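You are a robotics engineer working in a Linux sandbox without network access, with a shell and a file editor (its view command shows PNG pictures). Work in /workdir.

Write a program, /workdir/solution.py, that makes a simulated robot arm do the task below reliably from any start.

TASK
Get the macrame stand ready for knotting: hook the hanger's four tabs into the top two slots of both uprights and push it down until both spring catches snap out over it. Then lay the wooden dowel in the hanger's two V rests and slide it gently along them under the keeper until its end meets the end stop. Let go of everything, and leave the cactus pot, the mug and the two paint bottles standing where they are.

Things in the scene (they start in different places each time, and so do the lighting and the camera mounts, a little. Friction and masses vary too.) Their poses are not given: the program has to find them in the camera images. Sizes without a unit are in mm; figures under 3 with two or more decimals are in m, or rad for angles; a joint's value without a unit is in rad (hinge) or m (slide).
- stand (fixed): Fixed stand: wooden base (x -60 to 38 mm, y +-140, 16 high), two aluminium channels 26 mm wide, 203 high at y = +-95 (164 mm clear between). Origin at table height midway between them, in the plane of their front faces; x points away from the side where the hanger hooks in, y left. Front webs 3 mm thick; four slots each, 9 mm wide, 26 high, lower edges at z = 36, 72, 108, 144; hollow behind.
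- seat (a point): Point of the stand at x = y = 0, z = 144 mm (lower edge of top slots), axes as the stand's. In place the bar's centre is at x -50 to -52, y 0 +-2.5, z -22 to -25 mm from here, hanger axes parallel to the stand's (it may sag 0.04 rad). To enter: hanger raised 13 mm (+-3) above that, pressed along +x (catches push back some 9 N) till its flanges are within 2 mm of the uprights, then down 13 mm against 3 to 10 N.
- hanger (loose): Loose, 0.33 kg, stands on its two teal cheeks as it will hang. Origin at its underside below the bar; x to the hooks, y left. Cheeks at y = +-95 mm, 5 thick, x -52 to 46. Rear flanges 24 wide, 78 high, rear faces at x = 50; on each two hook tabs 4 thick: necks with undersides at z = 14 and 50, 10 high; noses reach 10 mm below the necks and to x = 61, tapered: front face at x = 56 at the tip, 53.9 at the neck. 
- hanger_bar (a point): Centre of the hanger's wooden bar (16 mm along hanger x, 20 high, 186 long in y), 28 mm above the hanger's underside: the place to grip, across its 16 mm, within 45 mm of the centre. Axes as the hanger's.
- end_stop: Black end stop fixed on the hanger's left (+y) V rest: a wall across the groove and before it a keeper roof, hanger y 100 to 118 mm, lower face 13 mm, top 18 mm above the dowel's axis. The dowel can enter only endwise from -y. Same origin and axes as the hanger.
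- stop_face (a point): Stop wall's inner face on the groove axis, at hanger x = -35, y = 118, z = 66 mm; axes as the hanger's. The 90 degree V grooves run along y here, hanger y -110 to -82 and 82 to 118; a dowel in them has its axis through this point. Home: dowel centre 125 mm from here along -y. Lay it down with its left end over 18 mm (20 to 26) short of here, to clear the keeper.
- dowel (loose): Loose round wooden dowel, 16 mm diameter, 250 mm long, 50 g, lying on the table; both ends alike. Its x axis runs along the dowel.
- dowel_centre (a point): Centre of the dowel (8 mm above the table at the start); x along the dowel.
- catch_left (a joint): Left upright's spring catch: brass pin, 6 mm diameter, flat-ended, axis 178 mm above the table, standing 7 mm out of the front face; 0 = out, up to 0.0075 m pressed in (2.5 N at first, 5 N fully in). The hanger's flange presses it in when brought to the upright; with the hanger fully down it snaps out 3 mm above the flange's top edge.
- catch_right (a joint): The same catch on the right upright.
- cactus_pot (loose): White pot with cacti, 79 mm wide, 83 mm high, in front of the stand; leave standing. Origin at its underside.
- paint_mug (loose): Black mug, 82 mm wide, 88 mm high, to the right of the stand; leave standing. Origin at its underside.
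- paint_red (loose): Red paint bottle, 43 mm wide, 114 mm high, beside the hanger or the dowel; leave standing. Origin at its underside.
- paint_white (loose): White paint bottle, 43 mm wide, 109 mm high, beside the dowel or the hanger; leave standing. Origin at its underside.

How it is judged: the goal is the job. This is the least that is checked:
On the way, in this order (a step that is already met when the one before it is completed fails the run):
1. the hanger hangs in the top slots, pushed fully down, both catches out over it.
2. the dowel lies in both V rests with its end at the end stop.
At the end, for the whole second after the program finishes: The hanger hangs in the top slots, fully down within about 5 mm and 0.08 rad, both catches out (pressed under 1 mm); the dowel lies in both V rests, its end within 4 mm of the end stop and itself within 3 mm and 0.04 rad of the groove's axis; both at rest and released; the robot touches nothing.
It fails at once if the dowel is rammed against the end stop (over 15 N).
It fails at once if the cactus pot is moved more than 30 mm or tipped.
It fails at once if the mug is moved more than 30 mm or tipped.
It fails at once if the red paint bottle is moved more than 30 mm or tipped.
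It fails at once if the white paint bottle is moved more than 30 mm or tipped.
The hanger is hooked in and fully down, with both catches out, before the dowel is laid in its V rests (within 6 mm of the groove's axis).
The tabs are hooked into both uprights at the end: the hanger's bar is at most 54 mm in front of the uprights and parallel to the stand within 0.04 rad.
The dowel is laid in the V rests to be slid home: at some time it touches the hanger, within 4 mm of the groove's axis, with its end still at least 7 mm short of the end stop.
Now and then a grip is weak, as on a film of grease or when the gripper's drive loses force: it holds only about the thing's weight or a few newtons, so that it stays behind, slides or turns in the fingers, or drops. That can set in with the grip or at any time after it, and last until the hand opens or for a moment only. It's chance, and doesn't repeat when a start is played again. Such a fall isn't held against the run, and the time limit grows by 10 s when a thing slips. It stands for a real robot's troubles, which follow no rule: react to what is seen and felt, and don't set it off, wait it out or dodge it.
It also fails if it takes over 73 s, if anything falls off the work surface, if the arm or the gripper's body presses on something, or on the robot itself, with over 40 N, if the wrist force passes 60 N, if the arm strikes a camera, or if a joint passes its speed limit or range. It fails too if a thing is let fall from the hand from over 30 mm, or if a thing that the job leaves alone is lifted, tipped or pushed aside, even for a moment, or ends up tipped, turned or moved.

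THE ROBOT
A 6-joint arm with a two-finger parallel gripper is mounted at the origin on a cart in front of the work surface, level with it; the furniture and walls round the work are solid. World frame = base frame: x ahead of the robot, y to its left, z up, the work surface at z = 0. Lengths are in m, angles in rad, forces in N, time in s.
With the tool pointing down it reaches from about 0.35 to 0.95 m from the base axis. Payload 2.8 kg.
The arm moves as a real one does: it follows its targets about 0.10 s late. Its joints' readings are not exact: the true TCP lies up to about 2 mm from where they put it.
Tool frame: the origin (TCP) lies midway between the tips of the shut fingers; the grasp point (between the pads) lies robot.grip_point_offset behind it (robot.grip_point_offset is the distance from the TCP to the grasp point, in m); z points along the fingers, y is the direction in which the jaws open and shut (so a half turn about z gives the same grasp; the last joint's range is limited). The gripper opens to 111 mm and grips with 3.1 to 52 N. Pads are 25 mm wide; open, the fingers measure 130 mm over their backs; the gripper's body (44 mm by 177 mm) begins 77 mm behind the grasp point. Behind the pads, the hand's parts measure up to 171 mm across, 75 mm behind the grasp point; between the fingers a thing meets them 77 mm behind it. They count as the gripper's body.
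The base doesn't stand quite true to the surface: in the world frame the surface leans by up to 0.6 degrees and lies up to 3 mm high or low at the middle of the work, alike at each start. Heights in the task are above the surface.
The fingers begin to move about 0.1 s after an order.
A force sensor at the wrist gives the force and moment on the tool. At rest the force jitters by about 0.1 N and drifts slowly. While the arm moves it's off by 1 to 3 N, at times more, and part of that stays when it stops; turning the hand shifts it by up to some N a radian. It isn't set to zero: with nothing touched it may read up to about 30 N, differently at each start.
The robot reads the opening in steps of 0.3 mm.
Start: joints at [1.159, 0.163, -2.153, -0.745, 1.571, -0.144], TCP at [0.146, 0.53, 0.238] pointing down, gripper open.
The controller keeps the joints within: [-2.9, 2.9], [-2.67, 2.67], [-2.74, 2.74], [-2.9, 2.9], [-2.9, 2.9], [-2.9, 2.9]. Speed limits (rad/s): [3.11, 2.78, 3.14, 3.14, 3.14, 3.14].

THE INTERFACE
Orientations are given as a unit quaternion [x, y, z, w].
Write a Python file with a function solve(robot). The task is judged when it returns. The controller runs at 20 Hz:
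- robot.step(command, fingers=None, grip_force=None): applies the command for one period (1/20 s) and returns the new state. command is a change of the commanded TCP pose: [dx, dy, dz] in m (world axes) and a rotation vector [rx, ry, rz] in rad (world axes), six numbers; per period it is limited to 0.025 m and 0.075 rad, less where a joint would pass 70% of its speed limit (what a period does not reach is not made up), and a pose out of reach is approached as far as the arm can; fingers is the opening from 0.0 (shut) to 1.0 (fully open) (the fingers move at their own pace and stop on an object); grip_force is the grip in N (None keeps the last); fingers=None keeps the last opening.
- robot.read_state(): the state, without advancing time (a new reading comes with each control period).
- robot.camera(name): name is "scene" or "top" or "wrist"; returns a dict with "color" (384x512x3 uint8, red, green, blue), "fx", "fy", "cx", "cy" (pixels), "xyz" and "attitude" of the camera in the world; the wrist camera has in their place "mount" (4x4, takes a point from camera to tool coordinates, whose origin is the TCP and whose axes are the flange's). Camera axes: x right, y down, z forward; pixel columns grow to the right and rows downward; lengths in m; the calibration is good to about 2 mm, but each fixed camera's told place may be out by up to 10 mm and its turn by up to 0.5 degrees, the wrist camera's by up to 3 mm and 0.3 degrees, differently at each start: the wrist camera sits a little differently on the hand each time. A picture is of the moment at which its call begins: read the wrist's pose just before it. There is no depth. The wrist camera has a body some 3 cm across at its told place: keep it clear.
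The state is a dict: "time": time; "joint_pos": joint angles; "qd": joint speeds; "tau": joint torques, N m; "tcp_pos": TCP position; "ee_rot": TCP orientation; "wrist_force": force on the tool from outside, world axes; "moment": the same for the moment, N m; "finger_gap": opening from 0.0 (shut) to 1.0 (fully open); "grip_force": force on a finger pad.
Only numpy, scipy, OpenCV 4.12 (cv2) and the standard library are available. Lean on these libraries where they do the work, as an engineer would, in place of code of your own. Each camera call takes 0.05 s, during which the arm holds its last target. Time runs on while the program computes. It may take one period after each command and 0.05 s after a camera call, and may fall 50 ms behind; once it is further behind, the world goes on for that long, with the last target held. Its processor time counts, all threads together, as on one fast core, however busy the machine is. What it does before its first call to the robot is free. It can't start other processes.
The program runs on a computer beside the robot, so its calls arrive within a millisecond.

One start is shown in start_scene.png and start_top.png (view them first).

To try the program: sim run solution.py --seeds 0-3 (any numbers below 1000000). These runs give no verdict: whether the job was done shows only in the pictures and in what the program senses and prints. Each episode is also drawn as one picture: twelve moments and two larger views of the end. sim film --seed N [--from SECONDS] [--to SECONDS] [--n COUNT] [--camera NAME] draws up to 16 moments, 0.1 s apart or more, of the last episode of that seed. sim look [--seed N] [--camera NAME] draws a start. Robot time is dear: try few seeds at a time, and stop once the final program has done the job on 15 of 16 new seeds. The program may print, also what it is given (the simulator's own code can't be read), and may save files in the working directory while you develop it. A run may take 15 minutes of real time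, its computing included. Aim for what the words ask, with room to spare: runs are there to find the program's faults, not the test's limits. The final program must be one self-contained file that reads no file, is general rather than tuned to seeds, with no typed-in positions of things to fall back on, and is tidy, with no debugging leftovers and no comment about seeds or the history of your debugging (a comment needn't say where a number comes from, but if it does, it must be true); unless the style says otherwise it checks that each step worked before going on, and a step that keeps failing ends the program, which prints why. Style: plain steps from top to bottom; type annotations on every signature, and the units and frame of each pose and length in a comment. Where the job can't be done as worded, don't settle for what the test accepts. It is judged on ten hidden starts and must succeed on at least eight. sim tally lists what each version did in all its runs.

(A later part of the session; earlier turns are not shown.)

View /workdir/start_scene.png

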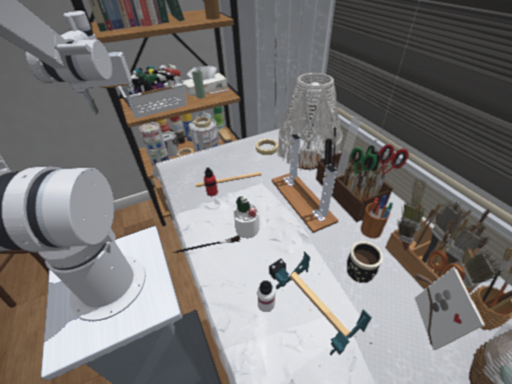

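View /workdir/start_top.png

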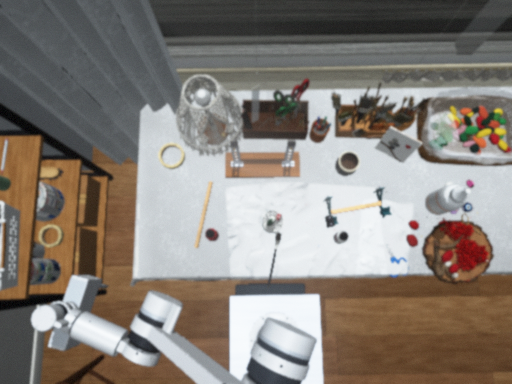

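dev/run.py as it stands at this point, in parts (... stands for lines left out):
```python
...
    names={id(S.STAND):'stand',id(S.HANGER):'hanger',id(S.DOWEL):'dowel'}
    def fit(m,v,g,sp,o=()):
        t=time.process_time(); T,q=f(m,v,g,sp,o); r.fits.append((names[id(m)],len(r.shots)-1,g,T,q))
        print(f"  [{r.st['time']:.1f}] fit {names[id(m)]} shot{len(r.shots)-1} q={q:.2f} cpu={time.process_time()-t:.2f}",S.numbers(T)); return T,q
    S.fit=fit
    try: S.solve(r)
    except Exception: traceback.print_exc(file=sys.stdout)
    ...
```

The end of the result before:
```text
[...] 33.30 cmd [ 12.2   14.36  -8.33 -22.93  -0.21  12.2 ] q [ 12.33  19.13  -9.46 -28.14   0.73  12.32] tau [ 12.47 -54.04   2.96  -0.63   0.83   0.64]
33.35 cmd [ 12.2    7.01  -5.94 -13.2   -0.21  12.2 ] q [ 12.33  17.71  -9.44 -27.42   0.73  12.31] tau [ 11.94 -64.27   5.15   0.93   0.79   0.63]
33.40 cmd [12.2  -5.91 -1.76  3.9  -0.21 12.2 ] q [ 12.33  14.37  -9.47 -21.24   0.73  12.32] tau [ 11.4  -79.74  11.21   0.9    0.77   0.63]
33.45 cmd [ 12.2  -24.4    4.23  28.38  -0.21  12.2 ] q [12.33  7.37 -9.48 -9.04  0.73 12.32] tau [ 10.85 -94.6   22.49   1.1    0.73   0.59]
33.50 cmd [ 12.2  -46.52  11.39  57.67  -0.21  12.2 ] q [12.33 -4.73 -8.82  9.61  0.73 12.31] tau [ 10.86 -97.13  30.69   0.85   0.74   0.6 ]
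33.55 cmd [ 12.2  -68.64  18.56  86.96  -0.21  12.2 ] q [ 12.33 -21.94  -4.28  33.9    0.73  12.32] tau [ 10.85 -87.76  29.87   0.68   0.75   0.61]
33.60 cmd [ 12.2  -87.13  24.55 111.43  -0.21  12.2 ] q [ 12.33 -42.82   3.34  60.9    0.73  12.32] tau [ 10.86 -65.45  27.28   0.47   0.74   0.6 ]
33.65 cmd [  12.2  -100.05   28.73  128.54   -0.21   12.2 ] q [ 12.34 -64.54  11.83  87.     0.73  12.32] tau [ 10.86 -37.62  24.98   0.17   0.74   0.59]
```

```bash
cd /workdir; python3 - <<'E'
s=open('solution.py').read()
s=s.replace("    search.best = best\n","")
s=s.replace('''        catches_out.n = np.sum((green > 1.3 * blue) & (red > green) & (red > 40))
        if catches_out.n < 5:''','''        if np.sum((green > 1.3 * blue) & (red > green) & (red > 40)) < 5:''')
a=s.index("def measure("); b=s.index("def find_obstacles")
s=s[:a]+'''def measure(model: Model, views: Sequence[View], guesses: Sequence[Array], spread: Numbers,
            others: Sequence[Box] = ()) -> Array:
    """The best fit from several guesses; a poor match fails the step."""
    best, found = 0.0, guesses[0]
    for guess in guesses:
        fitted, share = fit(model, views, guess, spread, others)
        if share > best:
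            best, found = share, fitted
        if best > 0.8:
            break
    if best < 0.6:
        raise StepFailed(f"the {model.name} matches only {best:.0%} of its expected outline")
    return found


'''+s[b:]
s=s.replace("def __init__(self, boxes: list[Box], wood: Numbers) -> None:\n","def __init__(self, name: str, boxes: list[Box], wood: Numbers) -> None:\n        self.name = name\n")
s=s.replace("Model(boxes, wood=(-11","Model(\"stand\", boxes, wood=(-11").replace("Model(boxes, wood=(0","Model(\"hanger\", boxes, wood=(0").replace("Model(slabs,","Model(\"dowel\", slabs,")
s=s.replace('f"no wooden part {length / MM:.0f} mm long is in view"','f"the {model.name} is not in view"')
s=s.replace("ROUND = (0.02, 0.02, 0.01, 0.02, 0.001, 0.1)\n","ROUND = (0.02, 0.02, 0.01, 0.02, 0.001, 0.1)\nIN_GROOVE = (0.0003, 0.02, 0.00003, 0.0003, 0.001, 0.003)\n")
a=s.index("LAG = 0.1"); b=s.index("\n\nclass Arm")
s=s[:a]+"LAG = 0.1  # s by which the arm follows its targets\n"+s[b:]
a=s.index("    def creep("); b=s.index("    def jaws(")
s=s[:a]+'''    def creep(self, goal: Array, speed: float, zero: Array, limit: float) -> bool:
        """Move the hand straight to goal at a steady speed (m/s); True if something stops it.

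        It stops when the wrist force against the motion passes limit, counted from zero, the
        world-frame reading with nothing touched. The joints stick for several mm of travel
        whenever they turn round, so give a creep a run-up in the same direction.
        """
        start, travel = self.target, (goal - self.target)[:3, 3]
        change, distance = numbers(inv(start) @ goal), np.linalg.norm(travel)
        count = int(distance / (speed * PERIOD)) + 1
        for k in range(1, count + 1):
            self.step(start @ pose(*(change * k / count).reshape(2, 3)))
            force = self.state["wrist_force"] - zero
            if -force @ travel > limit * distance or np.linalg.norm(force) > limit + 20:
                self.step(shift(*-travel / distance * speed * LAG) @ self.target)
                return True
        return False

'''+s[b:]
s=s.replace('''    def move(self, *goals: Array, speed: float = 0.35) -> None:
        """Move the hand through poses along straight lines with rounded corners; speed in m/s."""
''','''    def move(self, *goals: Array, speed: float = 0.35) -> None:
        """Move the hand through poses along straight lines with rounded corners; speed in m/s."""
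''')
a=s.index("# ---------------------------------------------------------------- the job")
s=s[:a]+'''# ---------------------------------------------------------------- the job

ATTEMPTS = 3
WORK_MIDDLE, WORK_SPAN = (0.52, 0.0), (0.22, 0.50)  # world x, y of the table within reach, m
TRAVEL = 0.24  # world z at which the fingertips clear the uprights, m
JAWS_CLEAR = 0.044  # finger gap for reaching round the bar or the dowel, m
SEATED = shift(-0.050, 0, 0.094)  # hanger fully down, stand frame
RAISED = 0.013  # height of the hanger over SEATED at which its tabs enter the slots, m
HOOKS = shift(0.050, 0, 0.040)  # middle of the flanges' rear faces, hanger frame
HOME = shift(-0.035, -0.007, 0.066)  # dowel at the end stop, hanger frame
LAID = HOME @ shift(y=-0.024)  # dowel clear of the keeper, hanger frame


@dataclass
class Scene:
    stand: Array  # pose
    obstacles: Array  # world points, m
    top_error: Array  # world translation from what the top camera sees to what the wrist's sees
    parked: Array  # pose of the hand that leaves the top camera's view free

    def stand_boxes(self) -> list[Box]:
        return placed(STAND.boxes, self.stand)

    def seat_error(self, hanger: Array) -> Array:
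        """x, y, z (m) and roll, pitch, yaw (rad) of the hooks from their seat; stand axes."""
        return numbers(inv(self.stand @ SEATED @ HOOKS) @ hanger @ HOOKS)

    def off_seat(self, xyz: Numbers, angles: Numbers = (0, 0, 0)) -> Array:
        """The hanger pose that has this seat_error."""
        return self.stand @ SEATED @ HOOKS @ pose(xyz, angles) @ inv(HOOKS)


def grip_offset(thing: Array, obstacles: Array, most: float) -> float:
    """Offset along the thing's y (m) nearest its middle where the hand's body has room."""
    local = apply(inv(thing), obstacles)
    offsets = np.array(sorted(np.linspace(-most, most, 19), key=abs))
    beyond_x = np.maximum(np.abs(local[:, :1]) - 0.089, 0)
    beyond_y = np.maximum(np.abs(local[:, 1:2] - offsets) - 0.022, 0)
    room = np.hypot(beyond_x, beyond_y).min(0, initial=0.018)
    return float(offsets[np.argmax(room)])


def search_near(view: View, model: Model, rough: Array) -> Array:
    """Improve a rough pose with a wrist view."""
    at = numbers(rough)
    return search(view, model, at[2], at[:2], (0.05, 0.05), at[5] + np.linspace(-0.09, 0.09, 7))


def rise(arm: Arm) -> None:
    """Lift the empty hand straight up to travel height."""
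    arm.move(shift(z=max(TRAVEL - arm.target[2, 3], 0.0)) @ arm.target, speed=0.25)


def survey(arm: Arm) -> tuple[Scene, Array, Array]:
    """Measure the stand; returns the scene and rough poses of the hanger and the dowel."""
    parked, top = arm.target, arm.look_from_top()
    facing_away = np.arange(-0.8, 0.81, 0.04)  # world yaws
    rough = search(top, STAND, 0.0, WORK_MIDDLE, WORK_SPAN, facing_away)
    hanger = search(top, HANGER, 0.0, WORK_MIDDLE, WORK_SPAN, facing_away)
    dowel = search(top, DOWEL, 0.008, WORK_MIDDLE, WORK_SPAN, np.arange(0, np.pi, 0.04))

    views = [arm.look_from(rough @ shift(-0.07, 0, 0.28))]
    stand = measure(STAND, views, [search_near(views[0], STAND, rough)], ON_TABLE)
    views.append(arm.look_from(stand @ shift(-0.075, -0.01, 0.21)))
    views.append(arm.look_from(stand @ shift(-0.065, 0, 0.15)))
    stand = measure(STAND, views, [stand], ANY_TILT)
    arm.move(stand @ shift(-0.12, 0, 0.2))

    error = shift(*(stand - rough)[:2, 3])
    scene = Scene(stand, apply(error, find_obstacles(top)), error, parked)
    return scene, error @ hanger, error @ dowel


def look_for(arm: Arm, scene: Scene, model: Model, height: float) -> Array:
    """Rough pose of a thing that has gone astray, from the top camera; height: its world z, m."""
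    arm.move(scene.parked, speed=0.45)
    yaws = np.arange(-np.pi / 2, np.pi / 2, 0.04)
    return scene.top_error @ search(arm.look_from_top(), model, height, WORK_MIDDLE, WORK_SPAN, yaws)


# ---- the hanger

def locate_hanger(arm: Arm, scene: Scene, rough: Array) -> Array:
    """Pose of the hanger standing on the table."""
    arm.jaws(0.08)
    view = arm.look_from(rough @ shift(z=0.17))
    guess = search_near(view, HANGER, rough)
    return measure(HANGER, [view], [guess, guess @ pose(angles=(0, 0, np.pi))], ANY_TILT,
                   scene.stand_boxes())


def see_held(arm: Arm, scene: Scene, held: Array) -> Array:
    """Pose of the gripped hanger in the hand frame, given the last known one."""
    view = arm.look()
    slips = [pose((0, 0, z), (roll, 0, 0)) for roll in (0, 0.08, -0.08) for z in (0, -0.008, 0.008)]
    guesses = [arm.hand() @ slip @ held for slip in slips]
    return inv(arm.hand()) @ measure(HANGER, [view], guesses, IN_JAWS, scene.stand_boxes())


def grip_hanger(arm: Arm, scene: Scene, hanger: Array, offset: float) -> Array:
    """Grip the bar at an offset (m) along it; returns the hanger's pose in the hand frame."""
    arm.jaws(JAWS_CLEAR)
    arm.move(hanger @ shift(0, offset, 0.13), hanger @ shift(0, offset, 0.07), speed=0.25)
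    arm.move(hanger @ shift(0, offset, 0.011), speed=0.12)
    arm.wait(0.1)
    arm.grip(HANGER.name, 52)
    expected = inv(arm.hand()) @ hanger
    held = numbers(see_held(arm, scene, expected))
    held[3] = numbers(expected)[3]  # the view of the whole hanger gives the better roll
    return pose(held[:3], held[3:])


def carry_route(scene: Scene, start: Array) -> list[Array]:
    """Hanger poses from above its place on the table to in front of the uprights."""
    x, y = numbers(inv(scene.stand) @ start)[:2]
    return [shift(z=0.145) @ start,
            scene.stand @ shift(min(x, -0.105), 0.8 * y, 0.145),
            scene.stand @ shift(-0.105, 0, 0.135)]


def put_back(arm: Arm, scene: Scene, start: Array, held: Array) -> None:
    """Carry the hanger back to where it stood and let go, so as to grip it afresh."""
    arm.move(*[p @ inv(held) for p in reversed(carry_route(scene, start))], speed=0.3)
    arm.move(shift(z=0.035) @ start @ inv(held), speed=0.2)
    arm.jaws(0.0, 8)  # lets a hanger that sits askew slide level as it lands
    arm.move(start @ inv(held), speed=0.05)
    arm.release(JAWS_CLEAR)


def slipped(before: Array, after: Array) -> bool:
    """Whether two poses of the hanger in the hand frame differ by more than the camera's error."""
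    change = numbers(inv(before) @ after)
    return bool(np.linalg.norm(change[:3]) > 2.5 * MM or np.linalg.norm(change[3:]) > 0.02)


def enter_slots(arm: Arm, scene: Scene, held: Array) -> Array:
    """Put the tabs through the slots until the flanges press the catches in.

    Returns the wrist force reading with the hanger hanging free.
    """
    for y, z in np.array([(0, 0), (0, 2.5), (0, -2.5), (2.2, 0), (-2.2, 0)]) * MM:
        def hand_at(x: float) -> Array:  # x: m from the uprights' faces to the flanges
            return scene.off_seat((x, y, RAISED + z), (0, -0.006, 0)) @ inv(held)

        arm.move(hand_at(-0.030), speed=0.12)
        zero = arm.wait(0.3)
        if slipped(held, see_held(arm, scene, held)) or arm.state["grip_force"] < 25:
            raise StepFailed("the hanger slipped in the fingers")
        arm.robot.mark('insert', scene.off_seat((0,0,RAISED)), held, zero)
        if not arm.creep(hand_at(-0.015), 0.014, zero, 14):
            arm.creep(hand_at(0.004), 0.007, zero, 14)
        print('in', scene.seat_error(arm.hand() @ held) * 1e3)
        if scene.seat_error(arm.hand() @ held)[0] > -0.005:
            return zero
    raise StepFailed("the tabs do not enter the slots")


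def push_down(arm: Arm, scene: Scene, held: Array, zero: Array) -> None:
    """Push the entered hanger down onto its seat, and let go once it is seen to be there."""
    for _ in range(ATTEMPTS + 1):
        # Ease off the uprights and descend. Pitching on the way spares the wrist joint from
        # turning round and sticking, which would jam the flanges against the uprights.
        at = scene.seat_error(arm.target @ held)
        for drop, speed in ((0.003, 0.008), (at[2] + 0.004, 0.007)):
            goal = scene.off_seat(at[:3] + (-0.0008, 0, -drop), at[3:] + (0, 1.4 * drop, 0))
            if arm.creep(goal @ inv(held), speed, zero, 17):
                break
        print('down', scene.seat_error(arm.hand() @ held) * 1e3)
        before, held = held, see_held(arm, scene, held)
        print('seen', scene.seat_error(arm.hand() @ held) * 1e3)
        if scene.seat_error(arm.hand() @ held)[2] < 0.003:
            arm.release(JAWS_CLEAR)
            arm.robot.mark('end')
            return
        if slipped(before, held):  # the near finger keeps the tabs in the slots meanwhile
            arm.release(0.023)
            arm.grip(HANGER.name, 52)
            held = see_held(arm, scene, held)
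        press_in(arm, scene, held, zero)
    raise StepFailed("the hanger does not go down")


def press_in(arm: Arm, scene: Scene, held: Array, zero: Array) -> None:
    """Level a hanger whose tabs are in the slots and press its flanges onto the uprights."""
    y, z = scene.seat_error(arm.target @ held)[1:3]
    arm.creep(scene.off_seat((0.003, y, z + 0.001)) @ inv(held), 0.006, zero, 14)


def look_at_stand(arm: Arm, scene: Scene) -> View:
    arm.jaws(0.09)
    return arm.look_from(scene.stand @ shift(-0.068, -0.01, 0.28))


def see_hooked(view: View, scene: Scene, others: Sequence[Box] = ()) -> Array:
    """Pose of the hanger in the slots, measured against the stand in the same view."""
    guesses = [scene.off_seat((0, 0, z), (0, pitch, 0)) for z, pitch in ((0, -0.03), (0.01, -0.1))]
    hanger = measure(HANGER, [view], guesses, ANY_TILT, [*scene.stand_boxes(), *others])
    stand = measure(STAND, [view], [scene.stand], ON_TABLE, [*placed(HANGER.boxes, hanger), *others])
    return scene.stand @ inv(stand) @ hanger


def is_latched(view: View, scene: Scene, hanger: Array) -> bool:
    _, _, z, roll, pitch, yaw = scene.seat_error(hanger)
    print('latched?', scene.seat_error(hanger) * 1e3)
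    level = abs(roll) < 0.015 and abs(pitch) < 0.05 and abs(yaw) < 0.02
    return bool(level and z < 0.004 and catches_out(view, scene.stand))


def bring_hanger(arm: Arm, scene: Scene, rough: Array) -> None:
    """Fetch the hanger from the table, hook it in and push it down."""
    start = locate_hanger(arm, scene, rough)
    held = grip_hanger(arm, scene, start, grip_offset(start, scene.obstacles, 0.027))
    above, *route = [p @ inv(held) for p in carry_route(scene, start)]
    arm.move(above, speed=0.2)
    arm.move(*route)
    try:
        zero = enter_slots(arm, scene, held)
    except StepFailed:
        if arm.holding:
            put_back(arm, scene, start, held)
        raise
    push_down(arm, scene, held, zero)


def hang_hanger(arm: Arm, scene: Scene, rough: Array) -> Array:
    """Step 1: returns the pose of the latched hanger."""
    hooked = None
    for _ in range(ATTEMPTS):
        try:
            if hooked is None:
                bring_hanger(arm, scene, rough)
            else:
                held = grip_hanger(arm, scene, hooked, 0.0)
                zero = arm.wait(0.2)
                press_in(arm, scene, held, zero)
                push_down(arm, scene, held, zero)
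        except StepFailed as failure:
            print(f"Trouble with the hanger: {failure}.")
            arm.release(JAWS_CLEAR)
        rise(arm)
        view = look_at_stand(arm, scene)
        try:
            hooked = see_hooked(view, scene)
        except StepFailed:
            hooked, rough = None, look_for(arm, scene, HANGER, 0.0)
            continue
        if is_latched(view, scene, hooked):
            return hooked
    raise StepFailed(f"the hanger is not latched after {ATTEMPTS} attempts")


# ---- the dowel

def grip_dowel(arm: Arm, scene: Scene, rough: Array) -> Array:
    """Grip the dowel on the table; returns its pose in the hand frame."""
    at = numbers(rough)
    yaw = wrap(at[5], np.arctan2(at[1], at[0]) - 0.55, np.pi)  # within the last joint's range
    rough = pose(at[:3], (0, 0, yaw))
    view = arm.look_from(rough @ shift(z=0.2))
    dowel = measure(DOWEL, [view], [search_near(view, DOWEL, rough)], ROUND)
    grip = dowel @ shift(y=grip_offset(dowel, scene.obstacles, 0.036))

    arm.jaws(JAWS_CLEAR)
    arm.move(grip @ shift(z=0.15), grip @ shift(z=0.04), speed=0.25)
    arm.move(grip @ shift(z=0.006), speed=0.08)
    arm.robot.mark('touch', grip, np.eye(4), arm.state["wrist_force"])
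    if arm.creep(grip @ shift(z=-0.005), 0.008, arm.state["wrist_force"], 3):
        arm.move(shift(z=0.002) @ arm.target)  # off the table again
    arm.grip(DOWEL.name, 12)
    arm.robot.mark('end')

    # The jaws centre the dowel, so only its place across them has changed.
    held = inv(arm.hand()) @ dowel
    centred = measure(DOWEL, [arm.look()], [dowel], IN_JAWS)
    held[0, 3] = (inv(arm.hand()) @ centred)[0, 3]
    return held


def lay_dowel(arm: Arm, scene: Scene, hanger: Array, held: Array) -> None:
    """Carry the gripped dowel to the V rests, lower it until it touches them, and let go."""
    x, y = numbers(inv(scene.stand) @ arm.target @ held)[:2]
    arm.move(shift(z=0.14) @ arm.target, speed=0.25)
    laid = scene.stand @ pose((inv(scene.stand) @ hanger @ LAID)[:3, 3])
    arm.move(scene.stand @ shift(min(x, -0.11), y, 0.225) @ inv(held),
             laid @ shift(z=0.06) @ inv(held))
    arm.move(laid @ shift(z=0.012) @ inv(held), speed=0.08)
    arm.robot.mark('lay', laid, held, arm.state["wrist_force"])
    hit = arm.creep(laid @ shift(z=-0.004) @ inv(held), 0.008, arm.state["wrist_force"], 2.5)
    print('laid', hit, numbers(inv(laid) @ arm.hand() @ held) * 1e3)
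    arm.release(0.034)
    arm.robot.mark('end')


def see_in_groove(view: View, scene: Scene, hanger: Array) -> float:
    """Distance (m) from the end stop to the end of the dowel, which must lie in both V rests."""
    guesses = [hanger @ HOME @ shift(y=-y) for y in (0.012, 0.0, 0.028)]
    others = scene.stand_boxes() + placed(HANGER.boxes, hanger)
    x, y, _, _, _, yaw = numbers(inv(hanger @ HOME) @ measure(DOWEL, [view], guesses, IN_GROOVE, others))
    print('groove', x * 1e3, y * 1e3, yaw)
    if abs(x) > 0.003 or abs(yaw) > 0.03:
        raise StepFailed("the dowel is not in the grooves")
    return -y


def slide_home(arm: Arm, hanger: Array, short: float) -> None:
    """Push the dowel's free end with the shut fingertips; it is short (m) of the end stop."""
    def hand_at(y: float, z: float = 0.0) -> Array:
        """Hand with the pads' edge on the end of a dowel y from home, z above it; m."""
        return pose((hanger @ HOME @ shift(0, y - 0.1375, z - 0.009))[:3, 3],
                    (0, 0, numbers(hanger)[5]))

    arm.jaws(0.0, 10)
    arm.move(hand_at(-short - 0.016, 0.08), hand_at(-short - 0.016), speed=0.2)
    zero = arm.wait(0.2)
    arm.robot.mark('slide', hand_at(0), np.eye(4), zero)
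    hit = arm.creep(hand_at(-0.005), 0.015, zero, 3)
    if not hit:
        hit = arm.creep(hand_at(0.005), 0.003, zero, 2)
    print('slid', hit, numbers(inv(hand_at(0)) @ arm.hand()) * 1e3)
    arm.move(hand_at(-short - 0.016), speed=0.1)
    arm.robot.mark('end')


def fit_dowel(arm: Arm, scene: Scene, hanger: Array, rough: Array) -> None:
    """Step 2: lay the dowel in the V rests and slide it to the end stop."""
    for _ in range(ATTEMPTS):
        try:
            lay_dowel(arm, scene, hanger, grip_dowel(arm, scene, rough))
        except StepFailed as failure:
            print(f"Trouble with the dowel: {failure}.")
            arm.release(JAWS_CLEAR)
        rise(arm)
        try:
            short = see_in_groove(look_at_stand(arm, scene), scene, hanger)
            break
        except StepFailed:
            rough = look_for(arm, scene, DOWEL, 0.008)
    else:
        raise StepFailed(f"the dowel is not in the V rests after {ATTEMPTS} attempts")

    for _ in range(ATTEMPTS):
        slide_home(arm, hanger, short)
        rise(arm)
        view = look_at_stand(arm, scene)
        hanger = see_hooked(view, scene, placed(DOWEL.boxes, hanger @ HOME))
        if not is_latched(view, scene, hanger):
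            raise StepFailed("the hanger has come unlatched")
        short = see_in_groove(view, scene, hanger)
        if short < 0.0025:
            return
    raise StepFailed(f"the dowel stays {short / MM:.1f} mm short of the end stop")


def solve(robot: Any) -> None:
    cv2.setNumThreads(1)
    arm = Arm(robot)
    try:
        scene, hanger, dowel = survey(arm)
        hanger = hang_hanger(arm, scene, hanger)
        fit_dowel(arm, scene, hanger, dowel)
    except StepFailed as failure:
        print(f"Stopped: {failure}.")
    else:
        print("Done: the hanger is latched and the dowel lies at the end stop.")
'''
open('solution.py','w').write(s)
s=open('dev/run.py').read()
s=s.replace("    probe=1\n","")
s=s.replace('''        print(f"  [{r.st''','''        if q<.8 or m is S.STAND and len(v)>1: print(f"  [{r.st''').replace("S.numbers(T)); return T,q","S.numbers(T))\n        return T,q")
open('dev/run.py','w').write(s)
E
sim run dev/run.py --seeds 2-4; cd dev; python3 pl.py $(ls -t log_7532*|head -1) insert slide | awk 'NR%2==0' | cut -c1-150
```

```text
seed 2: ran (46.22 s, 0.77 s of it while the program computed)
  peaks (forces smoothed over 0.04 s; joint_speed as a share of its limit): {'wrist_N': 27.01, 'joint_speed': 0.38}
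  printed:
    /workdir/dev/log_99386_19536.pkl
      [4.7] fit stand shot3 q=0.91 cpu=0.12 [ 0.6123  0.0198  0.0003  0.0098  0.0083 -0.0193]
    in [-1.9181  0.3496 12.6413  1.1186 -3.2483 -0.3119]
    down [-1.5253  0.5756 -0.2332  0.9626 12.7119  0.7102]
      [18.1] fit hanger shot7 q=0.77 cpu=0.06 [ 0.5606  0.0201  0.0957  0.0073  0.0184 -0.0212]
      [18.1] fit hanger shot7 q=0.77 cpu=0.06 [ 0.5606  0.0201  0.0956  0.0077  0.0184 -0.0213]
      [18.1] fit hanger shot7 q=0.77 cpu=0.05 [ 0.5606  0.0201  0.0957  0.0071  0.0184 -0.0212]
      [18.1] fit hanger shot7 q=0.78 cpu=0.06 [ 0.5605  0.0202  0.0955  0.0094  0.0192 -0.0215]
      [18.1] fit hanger shot7 q=0.78 cpu=0.06 [ 0.5605  0.0202  0.0955  0.0096  0.0192 -0.0215]
      [18.1] fit hanger shot7 q=0.70 cpu=0.05 [ 0.5609  0.0201  0.0968  0.0083  0.0185 -0.0204]
      [18.1] fit hanger shot7 q=0.78 cpu=0.04 [ 0.5607  0.0199  0.0959  0.005   0.0178 -0.021 ]
      [18.1] fit hanger shot7 q=0.77 cpu=0.04 [ 0.5606  0.02    0.0958  0.006   0.0177 -0.0211]
      [18.1] fit hanger shot7 q=0.78 cpu=0.08 [ 0.5606  0.0199  0.096   0.0041  0.0177 -0.021 ]
    seen [-2.0284  0.1364  0.7366 -5.7281  9.337  -1.7796]
    latched? [ -1.451    0.5751   1.5334  -3.6082 -31.9601  -2.2202]
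    laid True [ 0.0233  0.6659 -0.2552  1.4557 -0.2296  0.497 ]
    groove -0.33223269379822895 -22.41928119576586 0.002070675681234103
    slid True [ 0.2598  0.8971  0.7285  1.4897 -0.6124 -0.2899]
    latched? [ -1.4838   0.7916   1.7436  -3.3635 -33.5615  -1.3916]
    groove -0.4601067042592222 1.1042471809284102 0.00038393246951306755
    Done: the hanger is latched and the dowel lies at the end stop.
seed 3: ran (44.25 s, 0.55 s of it while the program computed)
  peaks (forces smoothed over 0.04 s; joint_speed as a share of its limit): {'wrist_N': 34.96, 'joint_speed': 0.38}
  printed:
    /workdir/dev/log_7532_19536.pkl
      [4.9] fit stand shot3 q=0.90 cpu=0.07 [ 0.6297 -0.035   0.0013  0.0077  0.0133 -0.1471]
    in [-1.132   0.3475 12.507   1.157  -2.8181 -0.4688]
    down [-0.7594  0.299  -0.3607  1.9822 13.8125 -0.4917]
    seen [-1.3876  0.088   0.2805 -0.9827 11.203  -2.4364]
    latched? [ -1.3662   0.42     1.5639   0.0416 -32.0076  -1.7748]
    laid True [ 0.0669  0.794   0.5088  1.7931 -0.3073  0.5661]
    groove -0.7768123076039579 -22.709996895799257 0.0004884919739257948
    slid True [ 0.1368 -1.3024  0.6833  0.8794 -0.3136 -0.285 ]
    latched? [ -1.3975   0.6155   1.6104  -1.4202 -36.0455  -2.6399]
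    groove -0.6558504300484547 0.0627904329114845 0.0011367573034870863
    Done: the hanger is latched and the dowel lies at the end stop.
seed 4: ran (43.45 s, 0.85 s of it while the program computed)
  peaks (forces smoothed over 0.04 s; joint_speed as a share of its limit): {'wrist_N': 23.34, 'joint_speed': 0.32}
  printed:
    /workdir/dev/log_81352_19536.pkl
      [4.8] fit stand shot3 q=0.93 cpu=0.10 [ 0.6429 -0.0003 -0.002   0.0077  0.0104  0.1774]
    in [-1.652   0.5433 12.4337  2.7597 -2.8716 -0.7971]
    down [-1.2501  0.6054 -0.8211  1.9878 14.0095 -0.1838]
      [18.4] fit hanger shot7 q=0.77 cpu=0.07 [ 0.5925 -0.01    0.0934  0.006   0.0218  0.1754]
      [18.4] fit hanger shot7 q=0.77 cpu=0.06 [ 0.5925 -0.01    0.0933  0.0061  0.0217  0.1754]
      [18.4] fit hanger shot7 q=0.77 cpu=0.07 [ 0.5925 -0.01    0.0934  0.0058  0.0218  0.1754]
      [18.4] fit hanger shot7 q=0.78 cpu=0.08 [ 0.5924 -0.0099  0.0932  0.0077  0.0222  0.1752]
      [18.4] fit hanger shot7 q=0.78 cpu=0.06 [ 0.5924 -0.0099  0.0932  0.0079  0.0224  0.1752]
      [18.4] fit hanger shot7 q=0.77 cpu=0.06 [ 0.5924 -0.0099  0.0932  0.0074  0.0222  0.1752]
      [18.4] fit hanger shot7 q=0.74 cpu=0.06 [ 0.5926 -0.0101  0.0936  0.0036  0.0211  0.1755]
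      [18.4] fit hanger shot7 q=0.76 cpu=0.06 [ 0.5926 -0.0101  0.0935  0.004   0.0211  0.1755]
      [18.4] fit hanger shot7 q=0.75 cpu=0.06 [ 0.5926 -0.0101  0.0936  0.0031  0.0211  0.1756]
    seen [-1.9073  0.0692  0.0925  0.0119 11.8241 -2.2733]
    latched? [ -1.5809   0.4947   1.847   -1.6848 -34.6871  -0.7318]
    laid True [ 0.1718  0.228  -0.4474  0.9434 -0.3518 -0.001 ]
    groove -0.6509663700553503 -24.013084815630165 0.00014862205000999316
    slid True [ 0.2608 -1.7115  0.7066  1.1769 -0.4345 -0.2312]
    latched? [ -1.5468   0.5714   1.5838  -3.2728 -38.0117  -0.997 ]
    groove -0.6122390107562437 -0.12690855833973058 0.0006930637745040391
    Done: the hanger is latched and the dowel lies at the end stop.
seed 2 drawn, picture: /workdir/pics/film_10_2.png
seed 3 drawn, picture: /workdir/pics/film_10_3.png
seed 4 drawn, picture: /workdir/pics/film_10_4.png
3 run
12.84 [-30.32   0.02  -1.51   1.36  -2.57  -0.38] cmd [0. 0. 0.] F [-0.03  0.12 -0.02] M [0. 0. 0.] 15.7 52
12.99 [-30.15   0.32  -1.38   1.34  -2.98   0.17] cmd [ 1.36 -0.    0.  ] F [-0.27  0.13 -0.66] M [0.01 0.03 0.  ] 15.7 52
13.09 [-28.     0.34   0.08   1.17  -6.88   0.39] cmd [ 2.73 -0.    0.  ] F [-0.02  0.07 -0.03] M [0.   0.   0.01] 15.7 52
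13.19 [-25.64   0.32   1.68   0.98 -11.13  -0.15] cmd [ 4.09 -0.    0.  ] F [ 0.16 -0.15 -0.33] M [-0.01 -0.01  0.  ] 15.7 52
13.29 [-23.45   0.3    3.17   0.81 -15.06  -0.  ] cmd [ 5.45 -0.    0.  ] F [-0.22 -0.43 -0.25] M [-0.01  0.01  0.01] 15.7 52
13.39 [-21.98   0.31   4.02   0.78 -15.98   0.12] cmd [ 6.82 -0.    0.  ] F [ 0.13 -0.05 -0.52] M [-0.01  0.01  0.01] 15.7 52
13.49 [-20.92   0.32   4.25   0.81 -15.16   0.21] cmd [ 8.18 -0.    0.  ] F [0.42 0.21 0.13] M [ 0.01 -0.01 -0.01] 15.7 52
13.59 [-20.12   0.34   3.09   0.93 -12.37   0.3 ] cmd [ 9.55 -0.    0.  ] F [ 0.28 -0.24 -0.8 ] M [-0.01  0.01  0.01] 15.7 52
13.69 [-19.43   0.35   1.57   1.07  -9.11  -0.23] cmd [10.91 -0.    0.  ] F [-0.02 -0.16  0.05] M [-0.02  0.01 -0.02] 15.7 52
13.79 [-18.39   0.36   0.76   1.14  -7.42  -0.22] cmd [12.27 -0.    0.  ] F [-0.08 -0.23  0.39] M [0.01 0.   0.01] 15.7 52
13.89 [-17.12   0.36   0.56   1.16  -6.93  -0.13] cmd [13.64 -0.    0.  ] F [ 0.09 -0.23 -0.09] M [0.   0.   0.01] 15.7 52
13.99 [-15.78   0.36   0.53   1.16  -6.78  -0.02] cmd [15. -0.  0.] F [-0.03 -0.14  0.2 ] M [ 0.01 -0.01  0.01] 15.7 52
14.09 [-14.56   0.36   0.46   1.17  -6.63   0.07] cmd [15.69 -0.    0.  ] F [-0.23  0.06 -0.08] M [-0.   -0.01  0.01] 15.7 52
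14.19 [-13.87   0.36   0.32   1.18  -6.29   0.13] cmd [16.38 -0.    0.  ] F [ 0.05  0.12 -0.1 ] M [-0.    0.    0.01] 15.7 52
14.29 [-13.21   0.37   0.34   1.18  -6.27   0.18] cmd [17.07 -0.    0.  ] F [ 0.24  0.12 -0.27] M [-0.01  0.01  0.01] 15.7 52
14.39 [-12.5    0.37   0.39   1.18  -6.36   0.23] cmd [17.76 -0.    0.  ] F [-0.04 -0.16 -0.02] M [-0.01 -0.   -0.  ] 15.7 52
14.49 [-11.82   0.37   0.37   1.18  -6.31  -0.37] cmd [18.45 -0.    0.  ] F [ 0.22  0.18 -0.07] M [ 0.01 -0.    0.01] 15.7 52
14.59 [-11.14   0.37   0.33   1.18  -6.24  -0.32] cmd [19.15 -0.    0.  ] F [-0.08  0.08 -0.09] M [ 0.   -0.02 -0.  ] 15.7 52
14.69 [-10.45   0.37   0.32   1.18  -6.21  -0.27] cmd [19.84 -0.    0.  ] F [-0.2   0.04 -0.24] M [ 0.   -0.    0.01] 15.7 52
14.79 [-9.76  0.37  0.31  1.18 -6.2  -0.22] cmd [20.53 -0.    0.  ] F [-0.25  0.12 -0.27] M [-0.01 -0.01 -0.  ] 15.7 52
14.89 [-9.07  0.37  0.31  1.18 -6.21 -0.17] cmd [21.22 -0.    0.  ] F [-0.24  0.1  -0.04] M [-0.01 -0.01  0.01] 15.7 52
14.99 [-8.38  0.37  0.32  1.18 -6.21 -0.12] cmd [21.91 -0.    0.  ] F [-0.05 -0.07 -0.16] M [-0.01  0.01  0.01] 15.7 52
15.09 [-7.93  0.4   0.13  1.21 -5.58 -0.13] cmd [22.6 -0.   0. ] F [-2.46  0.34  0.35] M [ 0.02  0.34 -0.22] 15.7 52
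15.19 [-7.46  0.36 -0.01  1.1  -5.15 -0.05] cmd [23.29 -0.    0.  ] F [-4.92 -1.01  1.71] M [-0.27  0.68 -0.07] 15.7 52
15.29 [-6.78  0.34 -0.01  1.12 -5.13 -0.04] cmd [23.98 -0.    0.  ] F [-5.58 -0.82  1.82] M [-0.22  0.75 -0.06] 15.7 52
15.39 [-6.12  0.32 -0.03  1.16 -5.08 -0.03] cmd [24.67 -0.    0.  ] F [-5.84 -0.19  1.9 ] M [-0.14  0.8  -0.04] 15.7 52
15.49 [-5.46  0.31 -0.04  1.19 -5.02 -0.01] cmd [25.36 -0.    0.  ] F [-6.43 -0.14  1.84] M [-0.08  0.87 -0.03] 15.7 52
15.59 [-4.8   0.29 -0.06  1.21 -4.96  0.  ] cmd [26.05 -0.    0.  ] F [-6.87  0.12  2.15] M [-0.01  0.9  -0.01] 15.7 52
15.69 [-4.14  0.27 -0.08  1.25 -4.9   0.01] cmd [26.75 -0.    0.  ] F [-7.05  0.85  2.59] M [0.05 0.94 0.  ] 15.7 52
15.79 [-3.48  0.26 -0.09  1.27 -4.84  0.02] cmd [27.44 -0.    0.  ] F [-7.4   1.24  2.8 ] M [0.13 1.01 0.02] 15.7 52
15.89 [-2.83  0.24 -0.11  1.3  -4.78  0.04] cmd [28.13 -0.    0.  ] F [-7.85  1.25  3.08] M [0.18 1.08 0.04] 15.7 52
15.99 [-2.17  0.22 -0.13  1.33 -4.72  0.05] cmd [28.82 -0.    0.  ] F [-8.43  1.62  3.12] M [0.26 1.13 0.04] 15.7 52
16.09 [-1.51  0.2  -0.15  1.36 -4.65  0.06] cmd [29.51 -0.    0.  ] F [-9.26  1.97  3.15] M [0.29 1.18 0.05] 15.7 52
16.19 [-1.03  0.36 -0.26  1.2  -4.22 -0.4 ] cmd [30.2 -0.   0. ] F [-11.86  -0.03   5.32] M [-0.05  1.69 -0.27] 15.7 52
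16.29 [-1.02  0.42 -0.63  1.16 -2.82 -0.47] cmd [29.85 -0.    0.  ] F [-19.57  -1.12  10.07] M [-0.25  3.07 -0.25] 15.7 52
16.39 [-1.02  0.42 -0.69  1.17 -2.7  -0.46] cmd [29.62 -0.   -0.7 ] F [-18.55  -1.1    9.98] M [-0.23  2.88 -0.25] 15.7 52
16.49 [-1.02  0.42 -0.69  1.17 -2.69 -0.46] cmd [29.39 -0.   -1.4 ] F [-19.07  -1.    10.4 ] M [-0.23  2.96 -0.26] 15.7 52
16.59 [-1.17  0.44 -1.38  1.29 -1.59 -0.42] cmd [29.16 -0.   -2.1 ] F [-10.49  -0.37   5.81] M [-0.12  1.3  -0.14] 15.7 52
16.69 [-1.48  0.46 -2.39  1.39  0.13 -0.39] cmd [28.93 -0.   -2.8 ] F [-9.42 -0.52  5.16] M [-0.06  1.1  -0.06] 15.7 52
16.79 [-1.73  0.47 -3.18  1.46  1.5  -0.4 ] cmd [28.91 -0.   -3.48] F [-9.3  -0.03  5.24] M [-0.05  1.06 -0.02] 15.7 52
16.89 [-1.99  0.47 -3.97  1.5   2.87 -0.4 ] cmd [28.88 -0.   -4.17] F [-9.45 -0.    4.66] M [-0.03  1.09 -0.02] 15.7 52
16.99 [-2.25  0.48 -4.81  1.57  4.31 -0.41] cmd [28.85 -0.   -4.86] F [-8.86  0.    5.24] M [-0.03  1.03 -0.04] 15.7 52
17.09 [-2.53  0.48 -5.67  1.64  5.8  -0.42] cmd [28.82 -0.   -5.54] F [-8.6   0.41  5.33] M [-0.01  1.02 -0.05] 15.7 52
17.19 [-2.36  0.47 -6.22  1.66  6.49 -0.42] cmd [28.8  -0.   -6.23] F [-8.43  0.32  5.18] M [-0.01  1.02 -0.04] 15.7 52
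17.29 [-2.16  0.46 -6.73  1.68  7.09 -0.43] cmd [28.77 -0.   -6.91] F [-8.64  0.05  4.96] M [-0.02  1.04 -0.04] 15.7 52
17.39 [-2.24  0.45 -7.44  1.72  8.19 -0.44] cmd [28.74 -0.   -7.6 ] F [-8.99  0.04  5.22] M [-0.04  1.04 -0.04] 15.7 52
17.49 [-2.31  0.46 -8.17  1.83  9.35 -0.34] cmd [28.72 -0.   -8.29] F [-5.76  0.45  0.97] M [0.06 0.75 0.23] 15.7 52
17.59 [-1.95  0.42 -8.71  1.77  9.84 -0.56] cmd [28.69 -0.   -8.97] F [-2.28  0.34  1.45] M [-0.12  0.28 -0.24] 15.7 52
17.69 [-2.04  0.42 -9.48  1.83 11.05 -0.57] cmd [28.66 -0.   -9.66] F [-2.47 -0.08  1.44] M [-0.08  0.31 -0.25] 15.7 52
17.79 [ -2.12   0.42 -10.2    1.88  12.17  -0.58] cmd [ 28.64  -0.   -10.35] F [-2.49  0.36  1.28] M [-0.09  0.31 -0.26] 15.7 52
17.89 [ -2.13   0.42 -10.85   1.92  13.12  -0.59] cmd [ 28.61  -0.   -11.03] F [-2.96  0.05  2.05] M [-0.06  0.32 -0.25] 15.7 52
17.99 [ -2.04   0.4  -11.37   1.9   13.78  -0.59] cmd [ 28.58  -0.   -11.72] F [-5.41 -0.03  6.25] M [-0.18  0.61 -0.27] 15.7 52
18.09 [ -1.79   0.4  -11.64   1.9   13.17  -0.57] cmd [ 28.55  -0.   -12.41] F [-8.4   0.13  9.74] M [-0.12  0.96 -0.24] 15.7 52
18.19 [ -1.57   0.39 -11.91   1.91  12.97  -0.56] cmd [ 28.53  -0.   -13.09] F [-11.24  -0.08  11.4 ] M [-0.05  1.38 -0.24] 15.7 52
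18.29 [ -1.29   0.41 -12.28   2.    13.24  -0.5 ] cmd [ 28.5   -0.   -13.78] F [-11.54   1.12  14.57] M [ 0.14  1.35 -0.15] 15.7 52
18.39 [ -1.31   0.4  -12.67   1.98  13.81  -0.49] cmd [ 28.51  -0.   -13.42] F [-22.58   0.56  27.92] M [ 0.16  3.67 -0.12] 15.7 52
18.54 [ -1.3    0.41 -12.67   1.98  13.84  -0.48] cmd [ 28.51  -0.   -13.42] F [-24.44   0.69  28.2 ] M [ 0.15  4.   -0.12] 15.7 52
18.64 [ -0.8    0.37 -12.52   1.98  13.26  -0.46] cmd [ 28.51  -0.   -13.42] F [0.3  0.09 3.02] M [ 0.04 -0.    0.02] 23.3 0
18.74 [ -0.64   0.36 -12.49   1.97  13.08  -0.47] cmd [ 28.51  -0.   -13.42] F [0.25 0.05 3.04] M [ 0.03 -0.    0.01] 35.1 0
slide
36.64 [  0.7  -39.14   2.12   0.14  -2.97  -1.02] cmd [-0.    0.75  0.01] F [-0.1   0.12  0.18] M [0.02 0.02 0.03] 0.5 0
36.74 [  0.35 -39.     1.86   0.28  -2.62  -1.02] cmd [-0.    2.25  0.02] F [ 0.28 -0.08 -0.25] M [0.01 0.02 0.  ] 0.5 0
36.84 [ -0.14 -38.81   1.5    0.51  -2.    -3.01] cmd [-0.    3.75  0.03] F [-0.36 -0.34 -0.07] M [-0.02  0.02  0.02] 0.5 0
36.94 [ -0.23 -37.16   1.18   0.73  -1.47  -3.42] cmd [-0.    5.24  0.04] F [ 0.6  -0.16 -0.05] M [0.   0.02 0.02] 0.5 0
37.04 [ -0.11 -34.66   0.87   0.93  -0.95  -2.1 ] cmd [-0.    6.74  0.05] F [ 0.4   0.03 -0.03] M [0.02 0.   0.01] 0.5 0
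37.14 [ -0.02 -32.34   0.58   1.11  -0.45  -0.94] cmd [-0.    8.24  0.06] F [ 0.63 -0.23 -0.38] M [0.01 0.02 0.02] 0.5 0
37.24 [  0.   -30.36   0.3    1.29   0.03  -0.3 ] cmd [-0.    9.74  0.08] F [ 0.04  0.41 -0.11] M [0.03 0.01 0.01] 0.5 0
37.34 [ -0.03 -28.61   0.02   1.47   0.51  -0.03] cmd [-0.   11.24  0.09] F [ 0.18 -0.03  0.36] M [-0.    0.01  0.02] 0.5 0
37.44 [ -0.08 -26.99  -0.25   1.64   0.99   0.07] cmd [-0.   12.73  0.1 ] F [ 0.32 -0.37  0.1 ] M [0.   0.03 0.01] 0.5 0
37.54 [ -0.14 -25.43  -0.51   1.81   1.47   0.07] cmd [-0.   14.23  0.11] F [ 0.31 -0.05  0.08] M [ 0.03 -0.01  0.02] 0.5 0
37.64 [ -0.17 -23.96  -0.73   1.85   1.82   0.03] cmd [-0.   15.73  0.12] F [ 0.25 -0.96  0.43] M [-0.17  0.08  0.03] 0.5 0
37.74 [ -0.2  -22.5   -0.95   1.96   2.14  -0.09] cmd [-0.   17.23  0.13] F [ 0.09 -1.22  0.38] M [-0.17  0.06  0.02] 0.5 0
37.84 [ -0.28 -20.96  -1.22   2.15   2.65  -0.1 ] cmd [-0.   18.73  0.15] F [ 0.03 -1.12  0.54] M [-0.16  0.01 -0.01] 0.5 0
37.94 [ -0.37 -19.39  -1.5    2.33   3.21  -0.04] cmd [-0.   20.23  0.16] F [ 0.13 -0.81  0.13] M [-0.16  0.    0.01] 0.5 0
38.04 [ -0.41 -17.82  -1.19   2.26   2.92   0.04] cmd [-0.   21.72  0.17] F [ 0.23 -0.34 -0.16] M [-0.05  0.    0.02] 0.5 0
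38.14 [ -0.26 -16.34  -0.41   1.86   1.78   0.09] cmd [-0.   23.22  0.18] F [ 0.14 -0.38 -0.71] M [-0.05  0.02  0.01] 0.5 0
38.24 [ -0.17 -14.89   0.07   1.63   1.13   0.07] cmd [-0.   24.72  0.19] F [-0.05 -0.66 -0.7 ] M [-0.05  0.02  0.02] 0.5 0
38.34 [  0.16 -13.52   0.51   1.11  -0.38   0.04] cmd [-0.   26.22  0.2 ] F [-0.04 -0.47 -0.47] M [-0.05  0.02  0.02] 0.5 0
38.44 [  0.13 -12.03   0.5    1.17  -0.23   0.  ] cmd [-0.   27.72  0.21] F [ 0.09 -0.58 -0.3 ] M [-0.06 -0.02  0.03] 0.5 0
38.54 [  0.11 -10.53   0.5    1.18  -0.17  -0.01] cmd [-0.   29.21  0.23] F [ 0.45 -0.69 -0.23] M [-0.05 -0.02  0.01] 0.5 0
38.64 [ 0.11 -9.03  0.53  1.19 -0.15 -0.01] cmd [-0.   30.71  0.24] F [ 0.39 -0.66 -0.03] M [-0.07 -0.01  0.01] 0.5 0
38.74 [ 0.1  -7.53  0.55  1.2  -0.14 -0.01] cmd [-0.   32.21  0.25] F [ 0.11 -0.46 -0.7 ] M [-0.06 -0.01  0.02] 0.5 0
38.84 [ 0.09 -6.03  0.56  1.2  -0.13 -0.  ] cmd [-0.   33.71  0.26] F [ 0.13 -0.65 -0.43] M [-0.06 -0.01  0.  ] 0.5 0
38.94 [ 0.09 -4.71  0.58  1.2  -0.13  0.21] cmd [-0.   34.01  0.26] F [-0.21 -0.34 -0.46] M [-0.04 -0.    0.02] 0.5 0
39.04 [ 0.1  -4.22  0.6   1.19 -0.16  0.23] cmd [-0.   34.31  0.27] F [ 0.09 -0.46 -0.13] M [-0.06 -0.    0.01] 0.5 0
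39.14 [ 0.1  -4.02  0.58  1.19 -0.14  0.01] cmd [-0.01 34.6   0.27] F [ 0.28 -0.49 -0.1 ] M [-0.08 -0.03  0.01] 0.5 0
39.24 [ 0.09 -3.77  0.58  1.19 -0.13 -0.08] cmd [-0.01 34.9   0.27] F [ 0.22 -0.5  -0.  ] M [-0.07 -0.02  0.02] 0.5 0
39.34 [ 0.09 -3.47  0.58  1.19 -0.13 -0.08] cmd [-0.01 35.2   0.27] F [ 0.57 -0.09 -0.09] M [-0.06  0.    0.01] 0.5 0
39.44 [ 0.09 -3.16  0.59  1.2  -0.13 -0.05] cmd [-0.01 35.5   0.28] F [ 0.57 -0.46 -0.08] M [-0.06 -0.01  0.02] 0.5 0
39.54 [ 0.09 -2.85  0.59  1.19 -0.13 -0.03] cmd [-0.01 35.8   0.28] F [ 0.23 -0.14 -0.14] M [-0.08 -0.02  0.03] 0.5 0
39.64 [ 0.09 -2.54  0.59  1.2  -0.13 -0.02] cmd [-0.01 36.1   0.28] F [ 0.18 -0.12  0.07] M [-0.06 -0.01 -0.  ] 0.5 0
39.74 [ 0.09 -2.24  0.59  1.2  -0.12 -0.01] cmd [-0.01 36.4   0.28] F [ 0.19 -0.46  0.03] M [-0.06 -0.    0.02] 0.5 0
39.84 [ 0.09 -1.94  0.59  1.2  -0.12 -0.01] cmd [-0.01 36.69  0.28] F [ 0.07 -0.38 -0.15] M [-0.06 -0.02  0.  ] 0.5 0
39.94 [ 0.09 -1.64  0.6   1.19 -0.13 -0.01] cmd [-0.01 36.99  0.29] F [ 0.02 -0.5  -0.15] M [-0.07 -0.    0.01] 0.5 0
40.04 [ 0.09 -1.37  0.6   1.12 -0.12 -0.01] cmd [-0.01 37.29  0.29] F [-0.03 -1.29 -0.17] M [-0.22 -0.    0.02] 0.5 1
40.14 [ 0.14 -1.3   0.68  0.88 -0.31 -0.28] cmd [-0.01 37.14  0.29] F [ 0.1  -3.27 -0.18] M [-0.67  0.02  0.02] 0.5 2
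40.24 [ 0.14 -1.3   0.7   0.87 -0.35 -0.3 ] cmd [-0.01 36.42  0.28] F [ 0.02 -3.36 -0.36] M [-0.62  0.02  0.02] 0.5 2
40.34 [ 0.14 -1.3   0.7   0.87 -0.35 -0.31] cmd [-0.   32.5   0.25] F [ 0.06 -3.4  -0.27] M [-0.64  0.01  0.01] 0.5 2
40.44 [ 0.04 -2.13  0.69  2.17 -0.75  5.94] cmd [-0.   24.51  0.19] F [ 0.54  0.73 -0.19] M [ 0.06 -0.01  0.01] 0.5 0
40.54 [-1.18 -9.44  0.69  2.28 -0.82  6.84] cmd [-0.   14.72  0.11] F [-0.65  0.56 -0.25] M [0.03 0.04 0.01] 0.5 0
40.64 [ -0.32 -21.05   2.78   0.44  -5.94   3.77] cmd [-0.    6.17  0.05] F [-0.45  0.13 -0.13] M [-0.    0.03  0.  ] 0.5 0
40.74 [  1.   -31.48   3.68  -0.81  -9.04   0.57] cmd [-0.    1.33  0.01] F [-0.17 -0.22  0.5 ] M [-0.03  0.02  0.02] 0.5 0
40.84 [  0.34 -36.87   1.78   0.85  -4.51  -1.17] cmd [-0.    0.06  0.  ] F [0.38 0.22 0.41] M [-0.02  0.01  0.01] 0.5 0
```

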